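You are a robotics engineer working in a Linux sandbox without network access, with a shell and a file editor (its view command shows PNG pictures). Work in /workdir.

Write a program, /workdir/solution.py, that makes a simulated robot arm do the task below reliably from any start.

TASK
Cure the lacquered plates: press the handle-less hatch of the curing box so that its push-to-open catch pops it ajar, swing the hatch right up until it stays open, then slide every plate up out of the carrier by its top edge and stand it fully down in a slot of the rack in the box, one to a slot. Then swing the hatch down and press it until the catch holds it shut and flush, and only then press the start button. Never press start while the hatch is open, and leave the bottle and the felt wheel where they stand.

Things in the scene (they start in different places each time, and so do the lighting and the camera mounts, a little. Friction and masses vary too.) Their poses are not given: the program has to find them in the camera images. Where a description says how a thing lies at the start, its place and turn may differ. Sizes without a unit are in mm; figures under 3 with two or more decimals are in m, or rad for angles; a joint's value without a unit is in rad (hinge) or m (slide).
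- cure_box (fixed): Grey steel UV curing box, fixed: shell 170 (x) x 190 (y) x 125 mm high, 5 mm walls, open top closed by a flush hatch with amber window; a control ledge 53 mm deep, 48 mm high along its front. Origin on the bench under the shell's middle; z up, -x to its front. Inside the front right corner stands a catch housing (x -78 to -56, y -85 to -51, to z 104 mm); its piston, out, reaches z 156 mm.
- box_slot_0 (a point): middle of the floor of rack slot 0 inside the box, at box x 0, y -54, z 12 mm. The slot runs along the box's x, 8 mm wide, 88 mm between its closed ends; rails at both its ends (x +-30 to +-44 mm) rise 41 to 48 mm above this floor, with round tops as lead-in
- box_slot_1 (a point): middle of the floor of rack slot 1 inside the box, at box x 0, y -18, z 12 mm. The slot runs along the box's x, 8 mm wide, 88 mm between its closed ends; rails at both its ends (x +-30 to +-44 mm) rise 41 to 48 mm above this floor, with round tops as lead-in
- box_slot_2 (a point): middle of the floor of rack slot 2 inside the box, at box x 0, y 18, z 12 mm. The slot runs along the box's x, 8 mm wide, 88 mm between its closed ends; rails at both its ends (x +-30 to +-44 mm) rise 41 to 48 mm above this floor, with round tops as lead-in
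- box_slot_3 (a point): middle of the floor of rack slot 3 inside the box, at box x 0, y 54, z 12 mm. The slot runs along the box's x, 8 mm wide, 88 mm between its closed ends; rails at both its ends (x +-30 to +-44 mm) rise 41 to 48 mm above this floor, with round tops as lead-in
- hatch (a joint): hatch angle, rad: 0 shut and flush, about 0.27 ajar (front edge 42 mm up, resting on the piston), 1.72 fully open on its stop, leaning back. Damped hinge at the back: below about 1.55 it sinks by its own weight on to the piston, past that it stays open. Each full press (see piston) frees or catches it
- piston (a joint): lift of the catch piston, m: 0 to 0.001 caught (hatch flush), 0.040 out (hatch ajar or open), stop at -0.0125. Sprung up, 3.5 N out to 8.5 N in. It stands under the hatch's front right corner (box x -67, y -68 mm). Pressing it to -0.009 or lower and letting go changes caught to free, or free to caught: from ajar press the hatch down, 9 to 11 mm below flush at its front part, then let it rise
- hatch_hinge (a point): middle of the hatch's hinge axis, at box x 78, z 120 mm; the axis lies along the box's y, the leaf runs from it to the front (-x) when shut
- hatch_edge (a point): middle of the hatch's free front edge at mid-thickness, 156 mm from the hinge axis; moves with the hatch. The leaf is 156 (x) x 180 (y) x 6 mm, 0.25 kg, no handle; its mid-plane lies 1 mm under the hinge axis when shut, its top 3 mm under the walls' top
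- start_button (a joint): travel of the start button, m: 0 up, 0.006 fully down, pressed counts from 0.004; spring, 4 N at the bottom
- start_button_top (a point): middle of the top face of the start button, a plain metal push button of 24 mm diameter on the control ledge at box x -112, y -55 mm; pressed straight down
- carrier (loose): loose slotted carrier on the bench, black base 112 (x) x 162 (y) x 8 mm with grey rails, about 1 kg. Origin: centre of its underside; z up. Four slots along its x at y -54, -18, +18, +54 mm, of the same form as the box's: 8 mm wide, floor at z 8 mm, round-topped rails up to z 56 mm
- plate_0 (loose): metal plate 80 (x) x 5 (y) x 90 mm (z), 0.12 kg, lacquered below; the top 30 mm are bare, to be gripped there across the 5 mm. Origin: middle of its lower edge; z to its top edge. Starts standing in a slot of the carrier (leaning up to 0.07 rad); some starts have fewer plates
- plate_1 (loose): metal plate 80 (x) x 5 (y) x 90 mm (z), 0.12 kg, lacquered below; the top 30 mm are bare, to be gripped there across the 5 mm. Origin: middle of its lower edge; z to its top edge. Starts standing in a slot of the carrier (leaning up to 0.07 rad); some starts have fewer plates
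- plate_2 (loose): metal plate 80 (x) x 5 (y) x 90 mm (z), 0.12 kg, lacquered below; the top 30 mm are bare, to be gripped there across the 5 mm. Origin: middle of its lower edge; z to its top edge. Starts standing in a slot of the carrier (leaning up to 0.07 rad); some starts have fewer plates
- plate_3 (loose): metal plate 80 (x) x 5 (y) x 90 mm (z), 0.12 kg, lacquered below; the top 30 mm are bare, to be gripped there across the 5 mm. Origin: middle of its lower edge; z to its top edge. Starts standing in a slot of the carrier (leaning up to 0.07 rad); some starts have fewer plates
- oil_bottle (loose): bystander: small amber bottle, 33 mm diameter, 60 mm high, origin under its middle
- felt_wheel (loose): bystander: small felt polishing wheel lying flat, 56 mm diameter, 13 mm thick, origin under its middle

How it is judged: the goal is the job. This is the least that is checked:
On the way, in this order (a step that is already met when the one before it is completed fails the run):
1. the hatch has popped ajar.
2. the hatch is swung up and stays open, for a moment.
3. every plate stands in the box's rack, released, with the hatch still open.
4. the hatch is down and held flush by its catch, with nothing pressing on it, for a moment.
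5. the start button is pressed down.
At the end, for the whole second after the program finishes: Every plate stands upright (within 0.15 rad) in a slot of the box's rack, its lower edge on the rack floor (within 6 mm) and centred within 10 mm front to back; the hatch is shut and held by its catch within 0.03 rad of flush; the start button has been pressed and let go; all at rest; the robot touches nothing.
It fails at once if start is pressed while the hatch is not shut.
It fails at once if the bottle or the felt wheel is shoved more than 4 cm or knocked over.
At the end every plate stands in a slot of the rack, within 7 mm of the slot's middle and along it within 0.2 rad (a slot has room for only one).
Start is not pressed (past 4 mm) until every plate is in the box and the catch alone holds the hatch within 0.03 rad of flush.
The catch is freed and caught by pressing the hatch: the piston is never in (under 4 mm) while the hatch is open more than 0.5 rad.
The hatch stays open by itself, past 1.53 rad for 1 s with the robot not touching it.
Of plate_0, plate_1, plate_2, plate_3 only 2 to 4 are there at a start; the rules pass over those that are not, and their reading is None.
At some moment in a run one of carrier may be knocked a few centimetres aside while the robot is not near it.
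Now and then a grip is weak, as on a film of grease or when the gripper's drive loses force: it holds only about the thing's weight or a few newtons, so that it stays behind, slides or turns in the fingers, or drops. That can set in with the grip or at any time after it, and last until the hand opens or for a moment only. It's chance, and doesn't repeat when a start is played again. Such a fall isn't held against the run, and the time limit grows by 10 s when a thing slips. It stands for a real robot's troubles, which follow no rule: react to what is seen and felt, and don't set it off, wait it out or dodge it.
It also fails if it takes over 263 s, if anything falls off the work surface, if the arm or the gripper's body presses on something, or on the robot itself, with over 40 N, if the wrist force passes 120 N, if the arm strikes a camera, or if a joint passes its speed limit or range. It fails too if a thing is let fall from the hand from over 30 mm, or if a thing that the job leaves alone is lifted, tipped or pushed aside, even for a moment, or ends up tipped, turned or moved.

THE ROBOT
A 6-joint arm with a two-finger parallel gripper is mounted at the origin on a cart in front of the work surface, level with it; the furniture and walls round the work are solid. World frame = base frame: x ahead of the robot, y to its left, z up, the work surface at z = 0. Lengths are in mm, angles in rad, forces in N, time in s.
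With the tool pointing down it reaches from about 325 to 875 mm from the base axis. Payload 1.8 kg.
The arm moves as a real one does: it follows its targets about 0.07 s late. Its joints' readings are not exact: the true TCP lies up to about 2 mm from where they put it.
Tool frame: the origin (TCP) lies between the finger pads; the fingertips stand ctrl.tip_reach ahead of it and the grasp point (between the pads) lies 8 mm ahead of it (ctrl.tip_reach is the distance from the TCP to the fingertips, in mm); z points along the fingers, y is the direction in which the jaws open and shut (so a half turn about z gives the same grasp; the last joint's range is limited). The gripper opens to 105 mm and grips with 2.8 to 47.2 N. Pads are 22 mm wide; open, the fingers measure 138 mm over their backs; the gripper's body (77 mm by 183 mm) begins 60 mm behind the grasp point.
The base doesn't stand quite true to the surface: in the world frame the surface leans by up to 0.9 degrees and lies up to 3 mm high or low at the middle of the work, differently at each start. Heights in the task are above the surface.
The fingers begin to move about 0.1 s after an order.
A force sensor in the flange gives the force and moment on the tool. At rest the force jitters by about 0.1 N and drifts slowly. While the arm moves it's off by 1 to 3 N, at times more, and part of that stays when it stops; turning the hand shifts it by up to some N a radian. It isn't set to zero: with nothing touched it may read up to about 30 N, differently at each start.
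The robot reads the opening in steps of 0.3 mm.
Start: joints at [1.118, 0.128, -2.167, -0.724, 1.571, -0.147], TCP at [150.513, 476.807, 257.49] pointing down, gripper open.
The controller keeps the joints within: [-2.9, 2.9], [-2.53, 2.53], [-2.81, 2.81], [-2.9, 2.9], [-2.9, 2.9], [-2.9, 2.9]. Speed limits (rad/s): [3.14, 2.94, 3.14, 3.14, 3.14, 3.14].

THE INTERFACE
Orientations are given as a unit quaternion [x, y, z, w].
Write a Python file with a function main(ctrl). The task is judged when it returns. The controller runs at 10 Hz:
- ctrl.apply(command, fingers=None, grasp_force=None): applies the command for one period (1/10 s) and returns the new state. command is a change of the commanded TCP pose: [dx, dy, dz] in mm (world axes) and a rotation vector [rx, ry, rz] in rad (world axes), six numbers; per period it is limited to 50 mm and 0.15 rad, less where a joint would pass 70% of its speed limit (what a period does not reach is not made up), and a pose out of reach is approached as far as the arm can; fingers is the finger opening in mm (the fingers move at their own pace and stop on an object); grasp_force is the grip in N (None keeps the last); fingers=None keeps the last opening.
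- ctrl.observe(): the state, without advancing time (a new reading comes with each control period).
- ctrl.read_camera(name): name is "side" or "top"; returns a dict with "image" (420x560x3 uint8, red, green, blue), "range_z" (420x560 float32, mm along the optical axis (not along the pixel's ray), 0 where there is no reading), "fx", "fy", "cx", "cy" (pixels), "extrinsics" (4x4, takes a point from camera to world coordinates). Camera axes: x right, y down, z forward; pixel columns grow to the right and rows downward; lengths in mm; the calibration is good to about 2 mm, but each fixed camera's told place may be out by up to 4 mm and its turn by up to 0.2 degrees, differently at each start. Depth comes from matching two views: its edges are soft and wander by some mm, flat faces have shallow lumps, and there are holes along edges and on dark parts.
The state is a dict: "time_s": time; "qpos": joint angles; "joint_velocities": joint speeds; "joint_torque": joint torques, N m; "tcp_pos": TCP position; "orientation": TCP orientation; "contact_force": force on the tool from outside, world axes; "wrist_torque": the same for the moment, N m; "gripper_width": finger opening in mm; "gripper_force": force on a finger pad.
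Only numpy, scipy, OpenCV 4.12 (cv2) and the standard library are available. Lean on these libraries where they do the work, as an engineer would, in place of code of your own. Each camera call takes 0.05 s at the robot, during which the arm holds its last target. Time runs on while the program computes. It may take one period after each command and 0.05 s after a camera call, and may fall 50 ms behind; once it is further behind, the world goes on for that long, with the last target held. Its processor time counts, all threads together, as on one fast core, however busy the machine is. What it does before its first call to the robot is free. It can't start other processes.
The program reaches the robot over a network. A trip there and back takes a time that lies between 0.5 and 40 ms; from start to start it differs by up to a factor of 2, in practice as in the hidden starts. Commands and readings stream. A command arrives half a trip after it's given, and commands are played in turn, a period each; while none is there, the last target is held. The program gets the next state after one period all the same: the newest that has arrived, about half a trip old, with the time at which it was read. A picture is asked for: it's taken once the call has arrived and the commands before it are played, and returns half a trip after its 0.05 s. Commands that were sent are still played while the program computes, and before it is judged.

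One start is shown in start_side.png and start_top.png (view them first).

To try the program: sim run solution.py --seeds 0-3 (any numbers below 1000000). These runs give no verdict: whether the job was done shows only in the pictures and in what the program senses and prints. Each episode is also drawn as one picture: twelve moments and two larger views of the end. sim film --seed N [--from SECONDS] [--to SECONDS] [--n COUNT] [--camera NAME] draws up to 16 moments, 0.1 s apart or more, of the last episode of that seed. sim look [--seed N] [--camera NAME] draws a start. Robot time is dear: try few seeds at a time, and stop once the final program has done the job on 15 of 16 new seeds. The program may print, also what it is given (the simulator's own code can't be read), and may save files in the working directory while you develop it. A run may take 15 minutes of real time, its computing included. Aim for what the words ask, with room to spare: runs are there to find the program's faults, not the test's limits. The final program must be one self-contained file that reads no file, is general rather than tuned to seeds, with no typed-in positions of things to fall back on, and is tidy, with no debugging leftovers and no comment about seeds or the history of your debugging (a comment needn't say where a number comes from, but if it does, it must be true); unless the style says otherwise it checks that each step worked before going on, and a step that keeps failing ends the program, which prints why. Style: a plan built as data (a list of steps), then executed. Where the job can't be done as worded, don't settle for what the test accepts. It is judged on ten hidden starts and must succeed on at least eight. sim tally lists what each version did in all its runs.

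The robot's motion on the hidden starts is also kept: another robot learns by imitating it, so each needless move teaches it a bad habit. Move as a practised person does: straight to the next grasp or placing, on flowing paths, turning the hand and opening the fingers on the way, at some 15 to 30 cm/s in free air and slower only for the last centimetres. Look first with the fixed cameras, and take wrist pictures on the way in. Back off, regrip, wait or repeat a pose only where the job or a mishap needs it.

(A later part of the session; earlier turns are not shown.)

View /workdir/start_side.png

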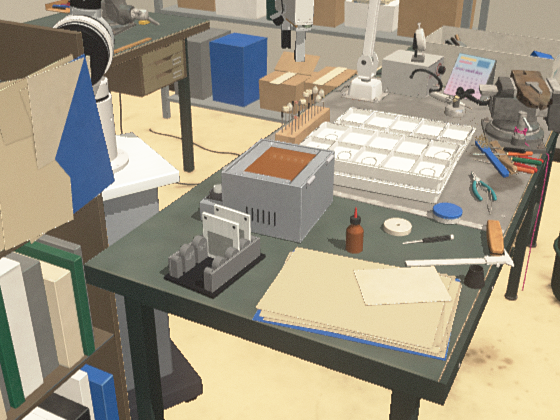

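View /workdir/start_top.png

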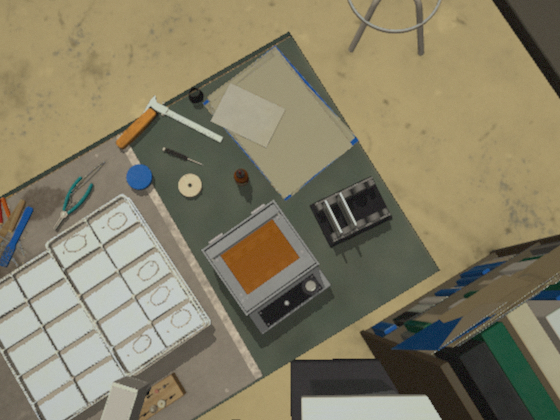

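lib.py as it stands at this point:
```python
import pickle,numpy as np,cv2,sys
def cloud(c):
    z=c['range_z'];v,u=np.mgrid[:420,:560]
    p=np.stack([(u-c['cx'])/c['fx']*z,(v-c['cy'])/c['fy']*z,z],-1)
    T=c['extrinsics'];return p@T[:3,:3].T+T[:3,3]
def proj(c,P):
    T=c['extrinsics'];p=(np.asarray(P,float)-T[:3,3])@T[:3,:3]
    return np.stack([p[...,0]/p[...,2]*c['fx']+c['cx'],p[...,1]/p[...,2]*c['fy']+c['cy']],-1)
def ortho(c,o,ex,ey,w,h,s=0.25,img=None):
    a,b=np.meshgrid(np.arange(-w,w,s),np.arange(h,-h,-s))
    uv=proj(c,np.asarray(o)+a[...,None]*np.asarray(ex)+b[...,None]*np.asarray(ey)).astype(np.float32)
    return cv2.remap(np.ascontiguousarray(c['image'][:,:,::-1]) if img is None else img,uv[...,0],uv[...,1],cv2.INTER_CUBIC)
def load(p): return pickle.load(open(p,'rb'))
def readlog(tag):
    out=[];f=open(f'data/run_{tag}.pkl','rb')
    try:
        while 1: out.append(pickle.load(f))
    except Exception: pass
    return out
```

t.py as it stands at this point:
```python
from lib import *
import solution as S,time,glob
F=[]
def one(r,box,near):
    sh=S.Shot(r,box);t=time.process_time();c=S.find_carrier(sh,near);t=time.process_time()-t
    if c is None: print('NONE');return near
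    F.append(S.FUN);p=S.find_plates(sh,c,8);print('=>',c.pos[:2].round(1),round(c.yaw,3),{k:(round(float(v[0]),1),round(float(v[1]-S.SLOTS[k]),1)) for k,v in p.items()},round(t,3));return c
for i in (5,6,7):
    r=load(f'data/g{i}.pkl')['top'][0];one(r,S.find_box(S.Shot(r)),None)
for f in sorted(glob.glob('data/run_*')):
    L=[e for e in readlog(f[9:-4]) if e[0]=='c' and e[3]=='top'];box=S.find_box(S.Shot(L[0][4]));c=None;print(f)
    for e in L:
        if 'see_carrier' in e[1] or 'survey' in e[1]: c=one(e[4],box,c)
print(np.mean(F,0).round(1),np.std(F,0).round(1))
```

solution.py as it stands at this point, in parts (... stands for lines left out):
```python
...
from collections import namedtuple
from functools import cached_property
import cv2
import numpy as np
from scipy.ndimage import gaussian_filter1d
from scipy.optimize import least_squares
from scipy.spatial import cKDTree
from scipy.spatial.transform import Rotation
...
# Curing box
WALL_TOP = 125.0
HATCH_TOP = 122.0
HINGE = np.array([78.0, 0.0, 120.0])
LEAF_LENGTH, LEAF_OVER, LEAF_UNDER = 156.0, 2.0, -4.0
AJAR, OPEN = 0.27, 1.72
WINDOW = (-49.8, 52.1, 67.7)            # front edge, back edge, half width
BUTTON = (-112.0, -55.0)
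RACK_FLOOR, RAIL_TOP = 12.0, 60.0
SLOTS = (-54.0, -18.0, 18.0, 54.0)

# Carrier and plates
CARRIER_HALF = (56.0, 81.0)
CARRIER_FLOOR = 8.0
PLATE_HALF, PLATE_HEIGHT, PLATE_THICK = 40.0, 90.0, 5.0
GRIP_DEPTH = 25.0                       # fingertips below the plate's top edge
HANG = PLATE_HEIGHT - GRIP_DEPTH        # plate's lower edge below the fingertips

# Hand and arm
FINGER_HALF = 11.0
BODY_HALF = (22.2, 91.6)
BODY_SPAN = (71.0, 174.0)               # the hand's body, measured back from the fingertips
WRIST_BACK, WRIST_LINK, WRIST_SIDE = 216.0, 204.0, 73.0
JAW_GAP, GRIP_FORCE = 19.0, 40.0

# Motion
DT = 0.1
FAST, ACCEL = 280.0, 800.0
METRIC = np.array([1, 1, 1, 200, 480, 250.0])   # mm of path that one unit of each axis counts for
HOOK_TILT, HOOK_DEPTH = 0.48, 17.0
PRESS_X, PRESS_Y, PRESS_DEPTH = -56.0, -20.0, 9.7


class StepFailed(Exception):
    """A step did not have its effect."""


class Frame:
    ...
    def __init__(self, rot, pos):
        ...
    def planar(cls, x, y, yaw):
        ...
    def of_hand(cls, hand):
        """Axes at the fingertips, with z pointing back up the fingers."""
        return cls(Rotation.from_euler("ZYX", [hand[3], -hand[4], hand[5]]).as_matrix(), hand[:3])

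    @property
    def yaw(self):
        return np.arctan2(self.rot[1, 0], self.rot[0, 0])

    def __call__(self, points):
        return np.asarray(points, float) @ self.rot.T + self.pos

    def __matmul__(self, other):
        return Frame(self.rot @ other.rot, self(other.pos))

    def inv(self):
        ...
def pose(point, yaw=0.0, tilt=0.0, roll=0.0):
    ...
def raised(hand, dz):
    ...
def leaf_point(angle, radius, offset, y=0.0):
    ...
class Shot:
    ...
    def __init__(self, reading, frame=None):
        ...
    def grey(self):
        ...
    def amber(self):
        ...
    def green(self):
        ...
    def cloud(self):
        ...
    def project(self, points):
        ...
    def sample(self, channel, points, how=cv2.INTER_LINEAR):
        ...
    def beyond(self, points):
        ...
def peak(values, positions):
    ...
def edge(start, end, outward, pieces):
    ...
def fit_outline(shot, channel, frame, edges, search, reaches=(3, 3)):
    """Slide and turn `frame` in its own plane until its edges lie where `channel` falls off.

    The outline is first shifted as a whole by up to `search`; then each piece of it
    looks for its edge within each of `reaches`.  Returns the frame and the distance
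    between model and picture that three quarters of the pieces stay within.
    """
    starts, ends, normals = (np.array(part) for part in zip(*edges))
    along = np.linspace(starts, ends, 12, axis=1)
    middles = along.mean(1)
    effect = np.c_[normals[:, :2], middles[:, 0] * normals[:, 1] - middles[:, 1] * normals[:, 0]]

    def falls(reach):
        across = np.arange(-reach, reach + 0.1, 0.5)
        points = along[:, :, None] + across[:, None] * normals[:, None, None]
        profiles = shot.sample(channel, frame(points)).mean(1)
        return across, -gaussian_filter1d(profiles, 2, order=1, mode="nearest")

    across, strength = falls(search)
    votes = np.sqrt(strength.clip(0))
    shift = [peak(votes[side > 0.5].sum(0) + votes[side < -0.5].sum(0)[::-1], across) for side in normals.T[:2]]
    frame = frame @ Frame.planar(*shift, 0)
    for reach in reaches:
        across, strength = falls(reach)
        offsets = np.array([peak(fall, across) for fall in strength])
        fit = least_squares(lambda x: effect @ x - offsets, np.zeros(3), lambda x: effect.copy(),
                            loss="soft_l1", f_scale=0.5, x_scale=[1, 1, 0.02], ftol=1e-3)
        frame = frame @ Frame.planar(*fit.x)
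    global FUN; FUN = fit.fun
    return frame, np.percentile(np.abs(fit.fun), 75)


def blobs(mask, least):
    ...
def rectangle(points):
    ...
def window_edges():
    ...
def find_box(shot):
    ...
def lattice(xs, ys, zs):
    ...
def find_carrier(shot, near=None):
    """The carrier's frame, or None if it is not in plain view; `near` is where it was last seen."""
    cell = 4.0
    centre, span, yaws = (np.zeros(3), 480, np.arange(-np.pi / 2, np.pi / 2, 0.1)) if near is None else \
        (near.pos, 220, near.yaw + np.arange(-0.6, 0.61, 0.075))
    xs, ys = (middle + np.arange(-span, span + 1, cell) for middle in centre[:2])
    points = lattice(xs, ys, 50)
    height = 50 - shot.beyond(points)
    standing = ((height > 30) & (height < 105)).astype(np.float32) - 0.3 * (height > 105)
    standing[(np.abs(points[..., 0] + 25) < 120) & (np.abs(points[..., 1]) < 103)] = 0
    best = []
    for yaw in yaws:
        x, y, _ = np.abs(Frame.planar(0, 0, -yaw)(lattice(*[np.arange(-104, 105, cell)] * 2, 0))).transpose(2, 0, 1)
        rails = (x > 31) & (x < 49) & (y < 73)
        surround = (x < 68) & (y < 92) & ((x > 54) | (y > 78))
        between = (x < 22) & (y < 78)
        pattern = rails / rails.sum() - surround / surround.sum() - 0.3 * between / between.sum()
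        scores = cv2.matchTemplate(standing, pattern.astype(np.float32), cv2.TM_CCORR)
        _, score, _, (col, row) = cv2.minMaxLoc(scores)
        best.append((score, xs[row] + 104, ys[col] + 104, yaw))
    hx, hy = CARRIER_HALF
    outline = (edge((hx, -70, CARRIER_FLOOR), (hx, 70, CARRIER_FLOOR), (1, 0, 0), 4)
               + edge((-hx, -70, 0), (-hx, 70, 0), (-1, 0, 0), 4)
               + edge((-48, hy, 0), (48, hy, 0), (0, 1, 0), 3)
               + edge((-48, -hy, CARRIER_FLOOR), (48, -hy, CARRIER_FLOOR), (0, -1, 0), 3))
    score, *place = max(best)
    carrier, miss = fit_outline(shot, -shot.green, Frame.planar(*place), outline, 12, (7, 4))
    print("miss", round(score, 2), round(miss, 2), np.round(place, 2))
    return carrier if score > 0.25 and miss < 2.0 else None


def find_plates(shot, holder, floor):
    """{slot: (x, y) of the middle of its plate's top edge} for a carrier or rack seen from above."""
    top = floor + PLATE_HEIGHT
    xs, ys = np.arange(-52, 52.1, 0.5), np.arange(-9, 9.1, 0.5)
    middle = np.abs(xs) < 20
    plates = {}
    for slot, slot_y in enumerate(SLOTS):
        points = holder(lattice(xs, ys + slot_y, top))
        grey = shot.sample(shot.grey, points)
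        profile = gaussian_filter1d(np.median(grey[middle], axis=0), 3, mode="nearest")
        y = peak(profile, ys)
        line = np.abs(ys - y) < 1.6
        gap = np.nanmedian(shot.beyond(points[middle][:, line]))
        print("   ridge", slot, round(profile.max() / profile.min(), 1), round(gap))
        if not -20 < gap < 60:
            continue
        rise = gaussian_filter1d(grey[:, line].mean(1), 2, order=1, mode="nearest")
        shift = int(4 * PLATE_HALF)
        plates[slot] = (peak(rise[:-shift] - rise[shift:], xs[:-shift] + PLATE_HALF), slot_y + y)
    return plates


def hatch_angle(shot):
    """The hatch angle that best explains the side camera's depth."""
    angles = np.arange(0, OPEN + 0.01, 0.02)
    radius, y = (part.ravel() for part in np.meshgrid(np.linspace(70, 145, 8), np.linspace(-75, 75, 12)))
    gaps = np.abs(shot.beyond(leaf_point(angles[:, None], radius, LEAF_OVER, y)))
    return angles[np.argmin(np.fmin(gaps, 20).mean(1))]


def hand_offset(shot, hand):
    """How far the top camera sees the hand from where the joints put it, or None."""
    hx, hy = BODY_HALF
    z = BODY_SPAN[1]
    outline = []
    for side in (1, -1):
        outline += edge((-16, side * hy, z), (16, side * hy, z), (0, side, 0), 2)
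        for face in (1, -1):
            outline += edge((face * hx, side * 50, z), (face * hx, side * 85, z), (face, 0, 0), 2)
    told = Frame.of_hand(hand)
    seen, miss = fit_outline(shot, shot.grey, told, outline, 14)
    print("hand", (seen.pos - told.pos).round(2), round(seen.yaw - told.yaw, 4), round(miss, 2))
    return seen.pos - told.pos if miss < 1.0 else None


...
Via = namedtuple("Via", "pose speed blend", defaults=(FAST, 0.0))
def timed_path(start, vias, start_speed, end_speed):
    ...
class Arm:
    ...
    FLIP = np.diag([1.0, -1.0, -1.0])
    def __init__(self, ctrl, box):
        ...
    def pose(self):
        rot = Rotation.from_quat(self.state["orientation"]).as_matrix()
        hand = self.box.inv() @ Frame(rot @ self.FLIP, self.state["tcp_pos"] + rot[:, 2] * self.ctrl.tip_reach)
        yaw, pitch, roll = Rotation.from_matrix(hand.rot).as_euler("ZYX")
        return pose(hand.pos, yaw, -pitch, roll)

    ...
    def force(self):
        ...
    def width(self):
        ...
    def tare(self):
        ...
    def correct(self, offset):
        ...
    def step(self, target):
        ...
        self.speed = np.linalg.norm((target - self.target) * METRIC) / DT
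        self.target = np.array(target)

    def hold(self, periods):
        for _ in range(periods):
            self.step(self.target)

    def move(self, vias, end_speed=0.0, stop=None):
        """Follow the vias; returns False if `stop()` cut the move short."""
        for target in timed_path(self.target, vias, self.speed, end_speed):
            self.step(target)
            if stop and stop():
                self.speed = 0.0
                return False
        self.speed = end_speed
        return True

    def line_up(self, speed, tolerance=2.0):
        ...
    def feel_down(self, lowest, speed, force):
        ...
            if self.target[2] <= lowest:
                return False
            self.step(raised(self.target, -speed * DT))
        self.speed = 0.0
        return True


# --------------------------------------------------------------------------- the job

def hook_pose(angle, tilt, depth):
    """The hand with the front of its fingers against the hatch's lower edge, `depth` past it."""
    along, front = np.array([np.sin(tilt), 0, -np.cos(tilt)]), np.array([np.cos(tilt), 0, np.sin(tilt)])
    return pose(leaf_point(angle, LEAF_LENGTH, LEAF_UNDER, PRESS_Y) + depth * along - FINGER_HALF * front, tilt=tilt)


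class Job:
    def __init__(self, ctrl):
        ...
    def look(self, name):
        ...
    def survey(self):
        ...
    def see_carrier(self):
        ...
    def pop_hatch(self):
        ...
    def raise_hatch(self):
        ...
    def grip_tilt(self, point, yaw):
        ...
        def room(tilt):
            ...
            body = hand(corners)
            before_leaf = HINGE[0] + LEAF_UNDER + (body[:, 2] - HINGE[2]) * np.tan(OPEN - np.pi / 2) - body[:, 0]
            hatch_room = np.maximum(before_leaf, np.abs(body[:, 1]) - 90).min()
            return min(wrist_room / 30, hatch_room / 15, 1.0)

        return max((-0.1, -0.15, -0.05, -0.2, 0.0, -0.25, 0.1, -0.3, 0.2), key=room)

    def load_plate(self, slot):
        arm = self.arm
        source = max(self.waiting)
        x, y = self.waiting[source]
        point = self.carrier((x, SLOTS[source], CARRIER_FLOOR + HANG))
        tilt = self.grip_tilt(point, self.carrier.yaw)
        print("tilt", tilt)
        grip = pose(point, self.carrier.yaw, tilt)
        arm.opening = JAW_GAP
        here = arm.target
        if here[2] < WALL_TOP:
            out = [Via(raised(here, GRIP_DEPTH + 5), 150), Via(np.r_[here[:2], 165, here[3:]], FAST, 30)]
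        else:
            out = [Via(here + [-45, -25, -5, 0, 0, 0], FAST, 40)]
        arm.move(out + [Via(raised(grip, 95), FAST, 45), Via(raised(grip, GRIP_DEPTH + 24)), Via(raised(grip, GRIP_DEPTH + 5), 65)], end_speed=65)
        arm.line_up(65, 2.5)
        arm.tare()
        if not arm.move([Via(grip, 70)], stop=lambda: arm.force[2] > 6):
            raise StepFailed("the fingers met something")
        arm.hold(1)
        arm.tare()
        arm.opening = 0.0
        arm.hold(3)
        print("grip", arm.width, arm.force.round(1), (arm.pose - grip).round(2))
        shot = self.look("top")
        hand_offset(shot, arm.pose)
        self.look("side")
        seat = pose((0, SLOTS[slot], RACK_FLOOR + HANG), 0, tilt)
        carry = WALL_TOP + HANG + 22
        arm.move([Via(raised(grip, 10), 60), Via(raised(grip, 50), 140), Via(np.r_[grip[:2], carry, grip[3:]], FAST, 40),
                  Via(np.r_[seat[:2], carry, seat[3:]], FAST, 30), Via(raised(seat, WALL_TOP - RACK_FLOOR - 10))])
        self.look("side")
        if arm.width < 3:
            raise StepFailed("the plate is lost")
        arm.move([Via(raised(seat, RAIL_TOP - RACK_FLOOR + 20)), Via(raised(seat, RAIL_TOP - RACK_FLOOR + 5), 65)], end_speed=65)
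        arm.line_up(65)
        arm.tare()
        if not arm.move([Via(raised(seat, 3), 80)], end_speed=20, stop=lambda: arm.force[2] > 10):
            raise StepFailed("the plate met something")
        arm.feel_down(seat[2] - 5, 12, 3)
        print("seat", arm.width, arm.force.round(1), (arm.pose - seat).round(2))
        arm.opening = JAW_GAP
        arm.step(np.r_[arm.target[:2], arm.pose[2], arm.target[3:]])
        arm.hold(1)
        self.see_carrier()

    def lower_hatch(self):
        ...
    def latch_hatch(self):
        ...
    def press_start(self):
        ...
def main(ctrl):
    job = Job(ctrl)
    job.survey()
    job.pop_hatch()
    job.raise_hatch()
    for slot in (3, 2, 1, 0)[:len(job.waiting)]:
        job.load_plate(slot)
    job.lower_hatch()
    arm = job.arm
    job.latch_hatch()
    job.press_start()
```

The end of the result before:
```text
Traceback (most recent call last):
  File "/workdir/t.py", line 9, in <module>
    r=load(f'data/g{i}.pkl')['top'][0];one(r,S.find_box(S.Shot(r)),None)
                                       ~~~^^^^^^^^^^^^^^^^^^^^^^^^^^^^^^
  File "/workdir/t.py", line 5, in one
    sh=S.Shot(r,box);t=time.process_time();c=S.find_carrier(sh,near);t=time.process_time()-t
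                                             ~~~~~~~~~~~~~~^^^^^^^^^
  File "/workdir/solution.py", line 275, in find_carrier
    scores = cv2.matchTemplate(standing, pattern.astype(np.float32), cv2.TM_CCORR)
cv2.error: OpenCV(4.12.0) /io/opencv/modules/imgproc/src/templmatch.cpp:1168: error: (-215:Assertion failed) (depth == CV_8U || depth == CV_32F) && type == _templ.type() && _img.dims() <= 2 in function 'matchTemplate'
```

```bash
cd /workdir; sed -i 's/standing = ((height > 30) \& (height < 105)).astype(np.float32) - 0.3 \* (height > 105)/standing = np.float32((height > 30) \& (height < 105))/' solution.py; OMP_NUM_THREADS=1 python3 t.py | awk '/ridge/{printf "%s/%s  ",$3,$4;next}/^miss/{printf "%s ",$0;next}1'
```

```text
miss 0.82 0.85 [-5.60e+01 -2.32e+02 -1.70e-01] 3.0/15  4.6/34  3.5/54  3.8/25  => [ -54.9 -234.7] -0.179 {0: (-0.8, 0.7), 1: (0.3, 0.7), 2: (0.5, 0.3), 3: (0.5, 0.1)} 0.019
miss 0.76 0.88 [-3.20e+01 -2.24e+02  1.30e-01] 2.1/22  1.4/93  2.6/21  3.0/22  => [ -31.8 -226.4] 0.15 {0: (1.5, 0.4), 2: (1.9, 0.4), 3: (1.6, -0.6)} 0.018
miss 0.66 0.7 [-3.20e+01 -2.24e+02  1.30e-01] 2.8/39  3.2/38  3.1/19  1.0/88  => [ -32.5 -227.8] 0.128 {0: (1.2, 0.4), 1: (-0.5, 0.4), 2: (1.1, 0.8)} 0.018
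data/run_353126.pkl
miss 0.8 0.59 [-5.20e+01 -2.32e+02 -1.70e-01] 2.6/34  2.7/35  2.6/28  1.0/90  => [ -51.7 -234.4] -0.138 {0: (1.3, -0.3), 1: (0.0, 0.3), 2: (0.1, 0.4)} 0.018
miss 0.72 0.63 [-4.7680e+01 -2.3439e+02 -1.4000e-01] 2.6/21  2.7/26  2.7/19  1.0/85  => [ -51.6 -234.3] -0.139 {0: (1.2, -0.4), 1: (-0.0, 0.2), 2: (-0.1, 0.3)} 0.006
data/run_354952.pkl
miss 0.81 1.17 [-8.00e+00 -2.28e+02 -1.70e-01] 6.0/22  6.7/36  6.7/21  6.8/35  => [  -5.8 -230.6] -0.175 {0: (-0.8, 1.3), 1: (-0.8, 1.4), 2: (0.7, 1.6), 3: (-0.6, 1.5)} 0.018
miss 0.81 0.98 [-9.7600e+00 -2.3055e+02 -1.8000e-01] 5.8/25  3.6/22  3.7/30  3.6/49  => [  -6.  -230.1] -0.182 {0: (-0.0, 0.6), 1: (0.1, 0.9), 2: (0.9, 1.0), 3: (-0.7, 1.0)} 0.006
miss 0.8 0.98 [-6.0000e+00 -2.2607e+02 -1.8000e-01] 1.5/90  7.1/24  7.1/30  7.0/46  => [  -5.9 -230.6] -0.178 {1: (-0.6, 1.5), 2: (0.7, 1.6), 3: (-0.7, 1.6)} 0.006
data/run_372298.pkl
miss 0.77 1.18 [ 1.20e+01 -2.24e+02  3.00e-02] 3.3/22  1.0/88  4.4/17  5.0/19  => [  13.6 -226.6] 0.092 {0: (-0.8, 1.1), 2: (0.5, 0.8), 3: (-1.5, 0.4)} 0.018
miss 0.82 1.27 [ 1.365e+01 -2.226e+02  9.000e-02] 3.3/34  1.0/90  4.4/19  5.1/18  => [  13.8 -226.9] 0.091 {0: (-0.7, 1.5), 2: (0.4, 1.1), 3: (-1.6, 0.8)} 0.006
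miss 0.81 1.09 [ 1.3750e+01 -2.2293e+02  9.0000e-02] 3.2/23  1.0/90  4.5/18  1.1/89  => [  13.6 -226.5] 0.093 {0: (-0.8, 1.0), 2: (0.4, 0.7)} 0.006
miss 0.83 1.4 [ 1.363e+01 -2.225e+02  9.000e-02] 3.2/34  1.0/90  1.0/89  1.0/90  => [  13.6 -226.7] 0.09 {0: (-0.5, 1.3)} 0.006
miss 0.85 0.97 [ 1.3590e+01 -2.2268e+02  9.0000e-02] 1.8/95  1.0/90  1.0/90  1.0/87  => [  13.4 -226.2] 0.091 {} 0.006
data/run_388248.pkl
miss 0.72 1.15 [-4.00e+00 -2.32e+02 -7.00e-02] 1.5/90  3.6/25  3.5/63  3.5/20  => [  -5.2 -234.1] -0.13 {1: (-0.1, 0.8), 3: (0.5, 0.8)} 0.018
miss 0.83 1.33 [-5.1500e+00 -2.3012e+02 -1.3000e-01] 1.5/92  3.6/28  3.6/90  3.5/37  => [  -5.2 -233.9] -0.127 {1: (-0.1, 0.6), 3: (0.8, 0.6)} 0.006
miss 0.78 1.31 [-5.2200e+00 -2.2989e+02 -1.3000e-01] 1.5/90  3.6/17  3.5/48  1.0/89  => [  -5.2 -233.9] -0.133 {1: (-0.1, 0.6), 2: (0.8, 0.7)} 0.006
miss 0.78 1.4 [-5.2000e+00 -2.3389e+02 -1.3000e-01] 1.5/91  3.6/23  1.0/91  1.0/89  => [  -5.3 -234. ] -0.129 {1: (-0.0, 0.7)} 0.006
miss 0.84 1.42 [-5.3000e+00 -2.2996e+02 -1.3000e-01] 1.5/89  1.0/83  1.0/91  1.0/89  => [  -5.2 -233.8] -0.128 {} 0.006
data/run_391520.pkl
miss 0.67 1.0 [-3.20e+01 -2.28e+02 -7.00e-02] 2.3/28  6.3/20  6.0/20  6.3/38  => [ -31.8 -233.7] -0.04 {0: (1.3, -0.2), 1: (1.1, 0.7), 2: (-0.7, 0.2), 3: (0.2, 0.1)} 0.018
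miss 0.78 1.17 [-3.1850e+01 -2.2968e+02 -4.0000e-02] 2.3/18  6.3/18  6.2/18  6.5/20  => [ -31.9 -233.9] -0.033 {0: (1.0, 0.1), 1: (0.9, 0.9), 2: (-0.5, 0.4), 3: (0.8, 0.3)} 0.006
miss 0.77 1.04 [-3.188e+01 -2.299e+02 -3.000e-02] 2.3/26  6.2/18  6.0/25  1.8/89  => [ -31.7 -233.7] -0.031 {0: (0.5, -0.1), 1: (0.6, 0.7), 2: (-0.5, 0.2)} 0.006
miss 0.83 1.04 [-3.1690e+01 -2.2969e+02 -3.0000e-02] 2.3/25  6.2/36  1.8/88  1.0/87  => [ -31.8 -233.9] -0.039 {0: (1.3, 0.2), 1: (1.0, 1.0)} 0.006
miss 0.84 1.04 [-3.1830e+01 -2.2993e+02 -4.0000e-02] 2.3/24  1.7/88  1.0/87  1.0/87  => [ -32.  -233.5] -0.039 {0: (1.1, -0.1)} 0.006
miss 0.79 1.12 [-3.2000e+01 -2.2951e+02 -4.0000e-02] 1.9/98  1.0/88  1.0/89  1.0/87  => [ -31.7 -232.9] -0.037 {} 0.006
[0.7 0.7 0.8 0.7 0.8 0.8 0.8 0.7 1.  0.9 1.1 0.9 1.2 1. ] [0.3 0.3 0.2 0.3 0.3 0.6 0.5 0.3 0.4 0.3 0.4 0.3 0.3 0.4]
```

```bash
cd /workdir; python3 - <<'E'
s=open('solution.py').read()
def rep(a,b,new):
    global s
    i=s.index(a);j=s.index(b,i) if b else len(s);s=s[:i]+new+s[j:]
s=s.replace("    global FUN; FUN = fit.fun\n","")
s=s.replace("    hx, hy = CARRIER_HALF\n","    hx, hy = np.subtract(CARRIER_HALF, 0.9)     # the mat's colour bleeds a little over the dark base\n")
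s=s.replace('''    print("miss", round(score, 2), round(miss, 2), np.round(place, 2))\n''','')
s=s.replace("miss < 2.0 else","miss < 1.5 else")
rep('        print("   ridge"',"        rise =",'''        crest = np.argmax(profile)
        flanks = profile[:crest + 1].min(), profile[crest:].min()
        shines = profile[crest] > max(2.0 * min(flanks), 1.25 * max(flanks))
        if not (shines or -20 < gap < 60):
            continue
''')
s=s.replace("def hatch_angle",'''def face_pattern(cell):
    """The edges of a plate's face, as a correlation kernel for `face_edges`."""
    _, x, z = np.broadcast_arrays(0, np.arange(-45, 45.1, cell), np.arange(-4.5, 94.6, cell)[:, None])

    def patch(inside):
        soft = cv2.GaussianBlur(np.float32(np.clip(inside / cell + 0.5, 0, 1)), (0, 0), 0.7)
        return np.dstack(np.gradient(soft))

    lacquer = patch(np.minimum(LACQUER[0] - np.abs(x), np.minimum(z - LACQUER[1], LACQUER[2] - z)))
    holes = patch(HOLES[2] - np.hypot(np.abs(x) - HOLES[0], z - HOLES[1]))
    outline = patch(np.minimum(PLATE_HALF - np.abs(x), np.minimum(z, PLATE_HEIGHT - z)))
    pattern = np.dstack([-lacquer - 3 * holes, 0.4 * np.abs(outline)])
    return np.float32(pattern / np.abs(pattern).sum())


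def face_edges(grey, visible):
    """Signed and unsigned brightness steps of a picture, strong ones capped and hidden ones left out."""
    steps = np.clip(np.dstack(np.gradient(np.log(grey + 10))) / 0.07, -1, 1) * visible[..., None]
    return np.float32(np.dstack([steps, np.abs(steps)]))


def sight_plate(shot, plate, turn, reach):
    """Look for a plate's face in its own plane, within `turn` and `reach` of the frame `plate`.

    Returns the frame that matches best and the strength of the match.
    """
    cell = 1.5
    pattern = face_pattern(cell)
    margin = cell * round(reach / cell)
    xs, zs = np.arange(-45 - margin, 45.1 + margin, cell), np.arange(-4.5 - margin, 94.6 + margin, cell)
    face = np.sign(plate.inv()(shot.eye.pos)[1]) * PLATE_THICK / 2
    grid = lattice(xs, face, zs).transpose(1, 0, 2)
    pivot = np.array([0, 0, PLATE_HEIGHT - 15])
    matches = []
    for angle in np.arange(-turn, turn + 0.01, 0.04):
        turned = plate @ Frame.of_hand(pose(pivot, tilt=angle)) @ Frame(np.eye(3), -pivot)
        points = turned(grid)
        scores = cv2.matchTemplate(face_edges(shot.sample(shot.grey, points), ~(shot.beyond(points) < -22)),
                                   pattern, cv2.TM_CCORR)
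        _, score, _, (col, row) = cv2.minMaxLoc(scores)
        matches.append((turned @ Frame(np.eye(3), (col * cell - margin, 0, row * cell - margin)), score))
    return max(matches, key=lambda match: match[1])


def hatch_angle''')
s=s.replace("GRIP_DEPTH = 25.0 ","LACQUER = (28.0, 8.0, 56.0)             # half width, lower and upper edge of the dark patch\nHOLES = (32.0, 82.0, 3.0)               # x, z and radius of the two holes\nGRIP_DEPTH = 25.0 ")
s=s.replace('''    def __call__(self, points):''','''    def as_hand(self):
        yaw, pitch, roll = Rotation.from_matrix(self.rot).as_euler("ZYX")
        return pose(self.pos, yaw, -pitch, roll)

    def __call__(self, points):''')
s=s.replace('''        hand = self.box.inv() @ Frame(rot @ self.FLIP, self.state["tcp_pos"] + rot[:, 2] * self.ctrl.tip_reach)
        yaw, pitch, roll = Rotation.from_matrix(hand.rot).as_euler("ZYX")
        return pose(hand.pos, yaw, -pitch, roll)''','''        tip = self.state["tcp_pos"] + rot[:, 2] * self.ctrl.tip_reach
        return (self.box.inv() @ Frame(rot @ self.FLIP, tip)).as_hand()''')
s=s.replace('''    print("hand", (seen''','''    print("hand", (seen''')
rep("    def move(self","# --------------------------------------------------------------------------- the job",'''    def move(self, vias, end_speed=0.0, stop=None, give=None):
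        """Follow the vias; returns False if `stop()` cut the move short.

        `give` holds, per axis, the force above which the path yields to what it touches.
        """
        yielded = np.zeros(6)
        for target in timed_path(self.target, vias, self.speed, end_speed):
            if give is not None:
                force = self.force
                yielded[:3] += np.clip(COMPLIANCE * (force - np.clip(force, -np.array(give), give)), -3, 3)
            self.step(target + yielded)
            if stop and stop():
                self.speed = 0.0
                return False
        self.speed = end_speed
        return True

    def line_up(self, tolerance):
        """Let the hand come over its target before it goes on down."""
        speed = self.speed
        for _ in range(8):
            if np.hypot(*(self.pose - self.target)[:2]) < tolerance:
                self.speed = speed
                return
            self.hold(1)
        self.target = self.pose
        raise StepFailed("the arm did not reach its target")

    def creep_down(self, lowest, speed, force):
        """Creep down until something pushes back with `force` (True) or the hand is at `lowest` (False)."""
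        while self.force[2] < force:
            left = self.pose[2] - lowest
            if left < 0.5 * speed * DT or self.target[2] < lowest - 8:
                self.speed = 0.0
                return False
            self.step(raised(self.target, -speed * DT))
        self.speed = 0.0
        return True

    def ease(self):
        """Take the pressure off what the hand rests on."""
        self.step(np.r_[self.target[:2], self.pose[2], self.target[3:]])
        self.speed = 0.0

    def set_jaws(self, opening):
        """Open or shut the fingers and wait until they are there or hold something."""
        self.opening = opening
        for _ in range(12):
            before = self.width
            self.hold(1)
            arrived = abs(self.width - opening) < 6 if opening else self.state["gripper_force"] > GRIP_FORCE / 2
            if arrived or (_ > 1 and abs(self.width - before) < 0.5):
                return


''')
s=s.replace("HOOK_TILT, HOOK_DEPTH = 0.48, 17.0","SLOW = 65.0\nCOMPLIANCE = 0.08                       # mm yielded per period and newton\nHOOK_TILT = 0.48")
rep("def hook_pose",None,'''def hook_pose(angle, tilt, depth, gap=0.0):
    """The hand with the front of its fingers `gap` from the hatch's lower edge and their tips `depth` past it."""
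    along, front = np.array([np.sin(tilt), 0, -np.cos(tilt)]), np.array([np.cos(tilt), 0, np.sin(tilt)])
    lip = leaf_point(angle, LEAF_LENGTH, LEAF_UNDER, PRESS_Y)
    return pose(lip + depth * along - (FINGER_HALF + gap) * front, tilt=tilt)


def at_height(hand, z):
    return np.r_[hand[:2], z, hand[3:]]


class Job:
    """What is known about the scene, and the actions that the plan's steps name."""

    def __init__(self, ctrl):
        self.ctrl = ctrl
        self.arm = None
        self.calibrated = False
        self.racked = set()         # rack slots that hold a plate
        self.held = None            # frame of the gripped plate in the hand's axes

    # ---- looking

    def look(self, name):
        shot = Shot(self.ctrl.read_camera(name), self.box_for[name])
        self.arm.state = self.ctrl.observe()
        return shot

    def survey(self, attempt):
        top = self.ctrl.read_camera("top")
        box = find_box(Shot(top))
        side = Shot(self.ctrl.read_camera("side"))
        side_box, _ = fit_outline(side, side.amber, box, window_edges(), 28, (6, 4))
        self.box_for = {"top": box, "side": side_box}
        shot = Shot(top, box)
        self.carrier = find_carrier(shot)
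        if self.carrier is None:
            raise StepFailed("the carrier is not to be seen")
        self.waiting = find_plates(shot, self.carrier, CARRIER_FLOOR)
        self.count = len(self.waiting)
        if not self.waiting:
            raise StepFailed("there are no plates in the carrier")
        cloud = shot.cloud()[::2, ::2]
        self.furniture = cKDTree(cloud[cloud[..., 2] > 200])
        self.arm = Arm(self.ctrl, box)
        print("box", box.pos.round(1), round(box.yaw, 3), "side", (side_box.pos - box.pos).round(1), list(self.waiting))

    def see_carrier(self):
        """Bring the carrier's place and its plates up to date; False if it is hidden."""
        shot = self.look("top")
        carrier = find_carrier(shot, self.carrier)
        if carrier is None:
            return False
        if np.linalg.norm(carrier.pos - self.carrier.pos) > 3: print("KNOCK", (carrier.pos - self.carrier.pos).round(1), round(carrier.yaw - self.carrier.yaw, 2))
        self.carrier, self.waiting = carrier, find_plates(shot, carrier, CARRIER_FLOOR)
        return True

    def stand_back(self):
        """Take the hand out of the cameras' view of the carrier and the rack."""
        arm = self.arm
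        aside = pose((-10, 215, 215))
        if np.abs(arm.target - aside).max() > 1:
            arm.move([Via(at_height(arm.target, max(arm.target[2], 190)), 200, 25),
                      Via(pose((-10, min(arm.target[1] + 60, 215), 215)), FAST, 40), Via(aside)])

    # ---- hatch and button

    def press_hatch(self, attempt):
        """From contact with the hatch, press it far enough to work the catch."""
        arm = self.arm
        arm.creep_down(HATCH_TOP - PRESS_DEPTH - attempt, 18, 18)
        arm.hold(1)
        print("bottom", arm.pose[:3].round(2), arm.force.round(1))

    def pop_hatch(self, attempt):
        arm = self.arm
        arm.opening = 0.0
        press = pose((PRESS_X, PRESS_Y, HATCH_TOP))
        arm.move([Via(raised(press, 70), FAST, 60), Via(raised(press, 10))], end_speed=20)
        arm.tare()
        if not arm.creep_down(HATCH_TOP - 14, 14, 3.5):
            raise StepFailed("the hatch was not met")
        if not self.calibrated:
            print("dz", HATCH_TOP - 1.0 - arm.pose[2])
            arm.correct(np.array([0, 0, HATCH_TOP - 1.0 - arm.pose[2]]))
        self.press_hatch(attempt)
        self.calibrate()
        ready = hook_pose(AJAR, HOOK_TILT, -8, HOOK_GAP)
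        arm.move([Via(raised(arm.target, 14), 70), Via(pose((PRESS_X - 6, PRESS_Y, 180), tilt=0.15), FAST, 20),
                  Via(raised(ready, 10), FAST, 12), Via(ready)], end_speed=30)
        if hatch_angle(self.look("side")) < AJAR / 2:
            raise StepFailed("the hatch did not pop ajar")

    def calibrate(self):
        """Tie the arm to the top camera by a picture of the resting hand."""
        if not self.calibrated:
            offset = hand_offset(self.look("top"), self.arm.pose)
            if offset is not None:
                self.arm.correct(offset)
                self.calibrated = True

    def raise_hatch(self, attempt):
        """Hook the fingertips under the edge and follow its arc.

        The pads grip the edge, so while they push mostly towards the hinge they must
        only ever slide outwards along it, or they would wedge.
        """
        arm = self.arm
        if attempt:
            ready = hook_pose(AJAR, HOOK_TILT, -8, HOOK_GAP)
            arm.move([Via(pose((-20, PRESS_Y, 290)), FAST, 40), Via(raised(ready, 40), FAST, 20), Via(ready)])
        arm.tare()
        vias = [Via(hook_pose(AJAR, HOOK_TILT, 19 + 2 * attempt, HOOK_GAP), 80, 4)]
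        for angle in np.linspace(AJAR + 0.1, 1.67, 14):
            tilt = np.interp(angle, [0.65, 1.55], [HOOK_TILT, 0])
            depth = np.interp(angle, [0.37, 0.65, 1.3], [14, 11.5, 18]) + 2 * attempt
            vias.append(Via(hook_pose(angle, tilt, depth), np.interp(angle, [0.4, 0.8], [100, 240]), 15))
        arm.move(vias, give=(9, np.inf, 9))
        if hatch_angle(self.look("side")) < 1.56:
            raise StepFailed("the hatch is not up")
        self.carrier_seen = self.see_carrier()

    def shut_hatch(self, attempt):
        arm = self.arm
        press = pose((PRESS_X, PRESS_Y, HATCH_TOP))
        if attempt and hatch_angle(self.look("side")) < 1.0:
            arm.move([Via(at_height(arm.target, 190), FAST, 20), Via(raised(press, 68), FAST, 20), Via(raised(press, 50))],
                     end_speed=80)
        else:
            top = leaf_point(OPEN, LEAF_LENGTH, LEAF_OVER, PRESS_Y)
            arm.move([Via(at_height(arm.target, max(arm.target[2] + 1, 125)), 200)], end_speed=200)
            arm.opening = 0.0
            vias = [Via(raised(arm.target, 25), FAST, 20), Via(pose((45, PRESS_Y, top[2] + 22)), FAST, 35),
                    Via(pose(top + [FINGER_HALF + 12, 0, 22]), FAST, 18), Via(pose(top + [FINGER_HALF + 10, 0, -20]), FAST, 12)]
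            for angle in np.linspace(1.55, AJAR + 0.15, 10):
                vias.append(Via(pose(leaf_point(angle, 140, LEAF_OVER, PRESS_Y) + [FINGER_HALF, 0, 0]), 200, 15))
            arm.move(vias, end_speed=150)
        arm.tare()
        if not arm.move([Via(raised(press, 38), 150, 10), Via(raised(press, -3), 80)], end_speed=20,
                        stop=lambda: arm.force[2] > 22):
            raise StepFailed("something is in the hatch's way")
        self.press_hatch(attempt)
        over_button = pose((BUTTON[0] - 2, BUTTON[1], BUTTON[2] + 6))
        arm.move([Via(raised(arm.target, 14), 70), Via(raised(press, 28), FAST, 15),
                  Via(at_height(over_button, 150) - [4, 0, 0, 0, 0, 0], FAST, 25), Via(over_button)])
        if hatch_angle(self.look("side")) > AJAR / 2:
            raise StepFailed("the catch does not hold the hatch")

    def press_start(self, attempt):
        arm = self.arm
        arm.move([Via(pose((BUTTON[0] - 2, BUTTON[1], BUTTON[2] + 6)))]) if attempt else None
        arm.tare()
        bottomed = arm.creep_down(BUTTON[2] - 12, 14, 7) and arm.pose[2] < BUTTON[2] - 3
        print("button", arm.pose[:3].round(1), arm.force.round(1))
        arm.move([Via(raised(arm.target, 80))])
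        if not bottomed:
            raise StepFailed("the start button did not go down")

    # ---- plates

    def grip_tilt(self, point, yaw):
        """The tilt, in the plate's plane, that keeps the wrist off the furniture and the hand off the hatch."""
        to_world = self.arm.box
        corners = [(BODY_HALF[0], y, z) for y in np.linspace(-BODY_HALF[1], BODY_HALF[1], 9) for z in BODY_SPAN]

        def room(tilt):
            hand = Frame.of_hand(pose(point, yaw, tilt))
            wrist = to_world(hand((0, 0, WRIST_BACK)))
            swing = np.arctan2(wrist[1], wrist[0]) - np.arcsin(WRIST_SIDE / np.hypot(*wrist[:2]))
            housing = Frame.planar(0, 0, swing)((-WRIST_LINK * np.cos(tilt), -110, WRIST_LINK * np.sin(-tilt))) + wrist
            wrist_room = self.furniture.query(to_world.inv()(housing))[0] - 45
            body = hand(corners)
            before_leaf = HINGE[0] + LEAF_UNDER + (body[:, 2] - HINGE[2]) * np.tan(OPEN - np.pi / 2) - body[:, 0]
            hatch_room = np.maximum(before_leaf, np.abs(body[:, 1]) - 90).min()
            return min(wrist_room / 30, hatch_room / 15, 1.0)

        return max((-0.1, -0.15, -0.05, -0.2, 0.0, -0.25, 0.1, -0.3, 0.2), key=room)

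    def plates_left(self):
        return len(self.racked) < self.count or bool(self.waiting)

    def take_stock(self):
        """After a mishap: see where the plates are."""
        self.arm.opening = JAW_GAP
        self.stand_back()
        self.look("side")
        self.carrier_seen = self.see_carrier()
        if not self.carrier_seen:
            raise StepFailed("the carrier is not to be seen")
        print("stock", self.waiting, find_plates(self.look("top"), Frame.planar(0, 0, 0), RACK_FLOOR))
        if len(self.waiting) + len(self.racked) < self.count:
            raise StepFailed("STRAY")

    def pick_plate(self, attempt):
        arm = self.arm
        if not (self.carrier_seen and self.waiting):
            self.take_stock()
        self.carrier_seen = False
        source = max(self.waiting, key=lambda slot: self.carrier((0, SLOTS[slot], 0))[1])
        x, y = self.waiting[source]
        plate = self.carrier @ Frame(np.eye(3), (x, SLOTS[source], CARRIER_FLOOR))
        point = plate((0, 0, HANG))
        grip = pose(point, plate.yaw, self.grip_tilt(point, plate.yaw))
        arm.opening = JAW_GAP
        here = arm.target
        if here[2] < WALL_TOP:
            out = [Via(raised(here, GRIP_DEPTH + 5), 150), Via(at_height(here, 165), FAST, 30)]
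        elif here[0] > 40 and here[1] > -90:
            out = [Via(here + [-45, -25, -5, 0, 0, 0], FAST, 40)]
        else:
            out = []
        arm.move(out + [Via(raised(grip, 95), FAST, 45), Via(raised(grip, GRIP_DEPTH + 22))], end_speed=SLOW)
        seen, score = sight_plate(self.look("side"), plate, 0, 30)
        print("pick", source, "tilt", grip[4], "x %.1f lean %.1f" % (x, y - SLOTS[source]), (plate.inv() @ seen).pos.round(1), round(score, 2))
        if np.linalg.norm(seen.pos - plate.pos) > 7 and attempt < 2:
            raise StepFailed("the plate is not where it was")
        arm.move([Via(raised(grip, GRIP_DEPTH + 5), SLOW)], end_speed=SLOW)
        arm.line_up(2.5)
        arm.tare()
        if not arm.move([Via(grip, SLOW + 10)], stop=lambda: arm.force[2] > 6):
            raise StepFailed("the fingers met something")
        arm.tare()
        arm.set_jaws(0.0)
        print("  grip", round(arm.width, 1), round(arm.state["gripper_force"], 1), arm.force.round(1))
        if not self.holds_plate():
            raise StepFailed("the fingers closed on nothing")
        self.held = Frame.of_hand(arm.pose).inv() @ Frame(plate.rot, Frame.of_hand(arm.pose)((0, 0, 0)) * [1, 1, 0] + [0, 0, CARRIER_FLOOR])

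    def holds_plate(self):
        return abs(self.arm.width - PLATE_THICK) < 2

    def seat_pose(self, slot):
        """The hand's pose with the held plate standing in a slot of the rack."""
        return (Frame(np.eye(3), (0, SLOTS[slot], RACK_FLOOR)) @ self.held.inv()).as_hand()

    def free_slot(self):
        return max(set(range(len(SLOTS))) - self.racked)

    def carry_plate(self, attempt):
        arm = self.arm
        here, seat = arm.target, self.seat_pose(self.free_slot())
        carry = WALL_TOP + HANG + 26
        vias = [Via(raised(here, 8), SLOW), Via(raised(here, 50), 150), Via(at_height(here, carry), FAST, 40),
                Via(at_height(seat, carry), FAST, 35), Via(raised(seat, RAIL_TOP - RACK_FLOOR + 28))]
        if not arm.move(vias, end_speed=SLOW, stop=lambda: not self.holds_plate()):
            print("  LOST at", arm.state["time_s"], arm.pose[:3].round())
            raise StepFailed("the plate slipped out of the fingers")

    def seat_plate(self, attempt):
        arm = self.arm
        slot = self.free_slot()
        shot = self.look("side")
        hand = Frame.of_hand(arm.pose)
        seen, score = sight_plate(shot, hand @ self.held, 0.4, 30)
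        slip = (self.held.inv() @ hand.inv() @ seen).as_hand()
        print("  held", slip[[0, 2, 4]].round(2), round(score, 2), round(arm.state["gripper_force"], 1))
        if score > 0.15 and (np.abs(slip[[0, 2, 4]]) > [3.5, 4, 0.06]).any():
            print("  SLID")
            self.held = hand.inv() @ seen
        seat = self.seat_pose(slot)
        arm.move([Via(raised(seat, RAIL_TOP - RACK_FLOOR + 5), SLOW + 15)], end_speed=SLOW)
        arm.line_up(2.0)
        arm.tare()
        went = arm.move([Via(raised(seat, 2), SLOW + 15)], end_speed=20, give=(4, 4, np.inf),
                        stop=lambda: arm.force[2] > 10 or not self.holds_plate())
        felt = arm.creep_down(seat[2] - 5, 14, 3) if self.holds_plate() else False
        print("  seat", slot, went, felt, round(arm.width, 1), arm.force.round(1), (arm.pose - seat)[:3].round(1))
        if not self.holds_plate():
            print("  LOST at", arm.state["time_s"], arm.pose[:3].round())
            raise StepFailed("the plate slipped out of the fingers")
        if arm.pose[2] > seat[2] + 5:
            raise StepFailed("the plate met something")
        arm.opening = JAW_GAP
        arm.ease()
        arm.set_jaws(JAW_GAP)
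        self.racked.add(slot)
        self.carrier_seen = self.see_carrier()


Step = namedtuple("Step", "name action tries back needed", defaults=(3, 0, None))


def build_plan(job):
    """The steps in order.  A failed step is taken up again from `back` steps earlier."""
    plan = [Step("find the box and the carrier", job.survey),
            Step("pop the hatch", job.pop_hatch),
            Step("swing the hatch up", job.raise_hatch)]
    for number in range(1, len(SLOTS) + 1):
        plan += [Step(f"grip plate {number}", job.pick_plate, 4, 0, job.plates_left),
                 Step(f"carry plate {number}", job.carry_plate, 4, 1, job.plates_left),
                 Step(f"seat plate {number}", job.seat_plate, 4, 2, job.plates_left)]
    return plan + [Step("shut the hatch", job.shut_hatch), Step("press start", job.press_start)]


def execute(plan):
    failures = [0] * len(plan)
    index = 0
    while index < len(plan):
        step = plan[index]
        try:
            if step.needed is None or step.needed():
                step.action(failures[index])
            index += 1
        except StepFailed as why:
            failures[index] += 1
            print(f"{step.name}: {why}")
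            if failures[index] >= step.tries:
                print(f"Stopping: could not {step.name} in {step.tries} tries.")
                return
            index -= step.back
    print("Done.")


def main(ctrl):
    execute(build_plan(Job(ctrl)))
''')
s=s.replace("BUTTON = (-112.0, -55.0)","BUTTON = (-112.0, -55.0, 69.0)").replace("HOOK_TILT = 0.48","HOOK_TILT, HOOK_GAP = 0.48, 5.5").replace("-20.0, 9.7","-20.0, 8.7")
open('solution.py','w').write(s)
E
cat > t.py <<'E'
from lib import *
import solution as S,time,glob
for f in sorted(glob.glob('data/run_*')):
    L=[e for e in readlog(f[9:-4]) if e[0]=='c']
    box=S.find_box(S.Shot(L[0][4]));side=S.Shot(L[1][4]);sb,_=S.fit_outline(side,side.amber,box,S.window_edges(),28,(6,4))
    for e in L:
        if e[3]=='side' and 'load_plate' in e[1]:
            h=e[5][2];p=S.Frame.of_hand(np.r_[h[:2],h[2]-64.2,h[3],0,0]);t=time.process_time()
            q,sc=S.sight_plate(S.Shot(e[4],sb),p,.4,30);print(h[:3].round(),(p.inv()@q).as_hand()[[0,2,4]].round(2),round(sc,2),round(time.process_time()-t,3))
E
OMP_NUM_THREADS=1 python3 t.py
```

```text
[ -16. -283.   72.] [ 1.5  3.  -0. ] 0.65 0.064
[  2.  50. 189.] [-1.5  0.  -0. ] 0.47 0.064
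[   7. -173.   72.] [-0.  0. -0.] 0.36 0.064
[  1.  48. 190.] [-0.  -1.5 -0. ] 0.44 0.065
[  12. -208.   72.] [-0.  0. -0.] 0.44 0.065
[  1.  12. 191.] [-1.5 -1.5 -0. ] 0.6 0.064
[  18. -280.   72.] [-0.  0. -0.] 0.67 0.066
[  1. -23. 190.] [-0.  -1.5 -0. ] 0.79 0.064
[   2. -180.   72.] [-0.  0. -0.] 0.4 0.065
[  2.  50. 189.] [-0.  -1.5 -0. ] 0.43 0.064
[  -2. -216.   72.] [-0.  0. -0.] 0.38 0.064
[  1.  14. 189.] [-0.  -1.5 -0. ] 0.52 0.064
[  -8. -251.   72.] [-0.  0. -0.] 0.55 0.064
[  1. -21. 189.] [-0.  -1.5 -0. ] 0.77 0.066
[ -29. -179.   72.] [-0.   1.5 -0. ] 0.41 0.063
[  1.  51. 189.] [-1.5 -0.  -0. ] 0.83 0.063
[ -32. -215.   72.] [-0.   1.5 -0. ] 0.4 0.064
[  0.  15. 190.] [-1.5  0.  -0. ] 0.8 0.063
[ -32. -252.   72.] [-1.5  1.5 -0. ] 0.38 0.064
[  0. -21. 190.] [-1.5  0.  -0. ] 0.81 0.063
[ -33. -287.   72.] [-0.   1.5 -0. ] 0.75 0.064
[ -0. -57. 190.] [-1.5  0.  -0. ] 0.82 0.063
```

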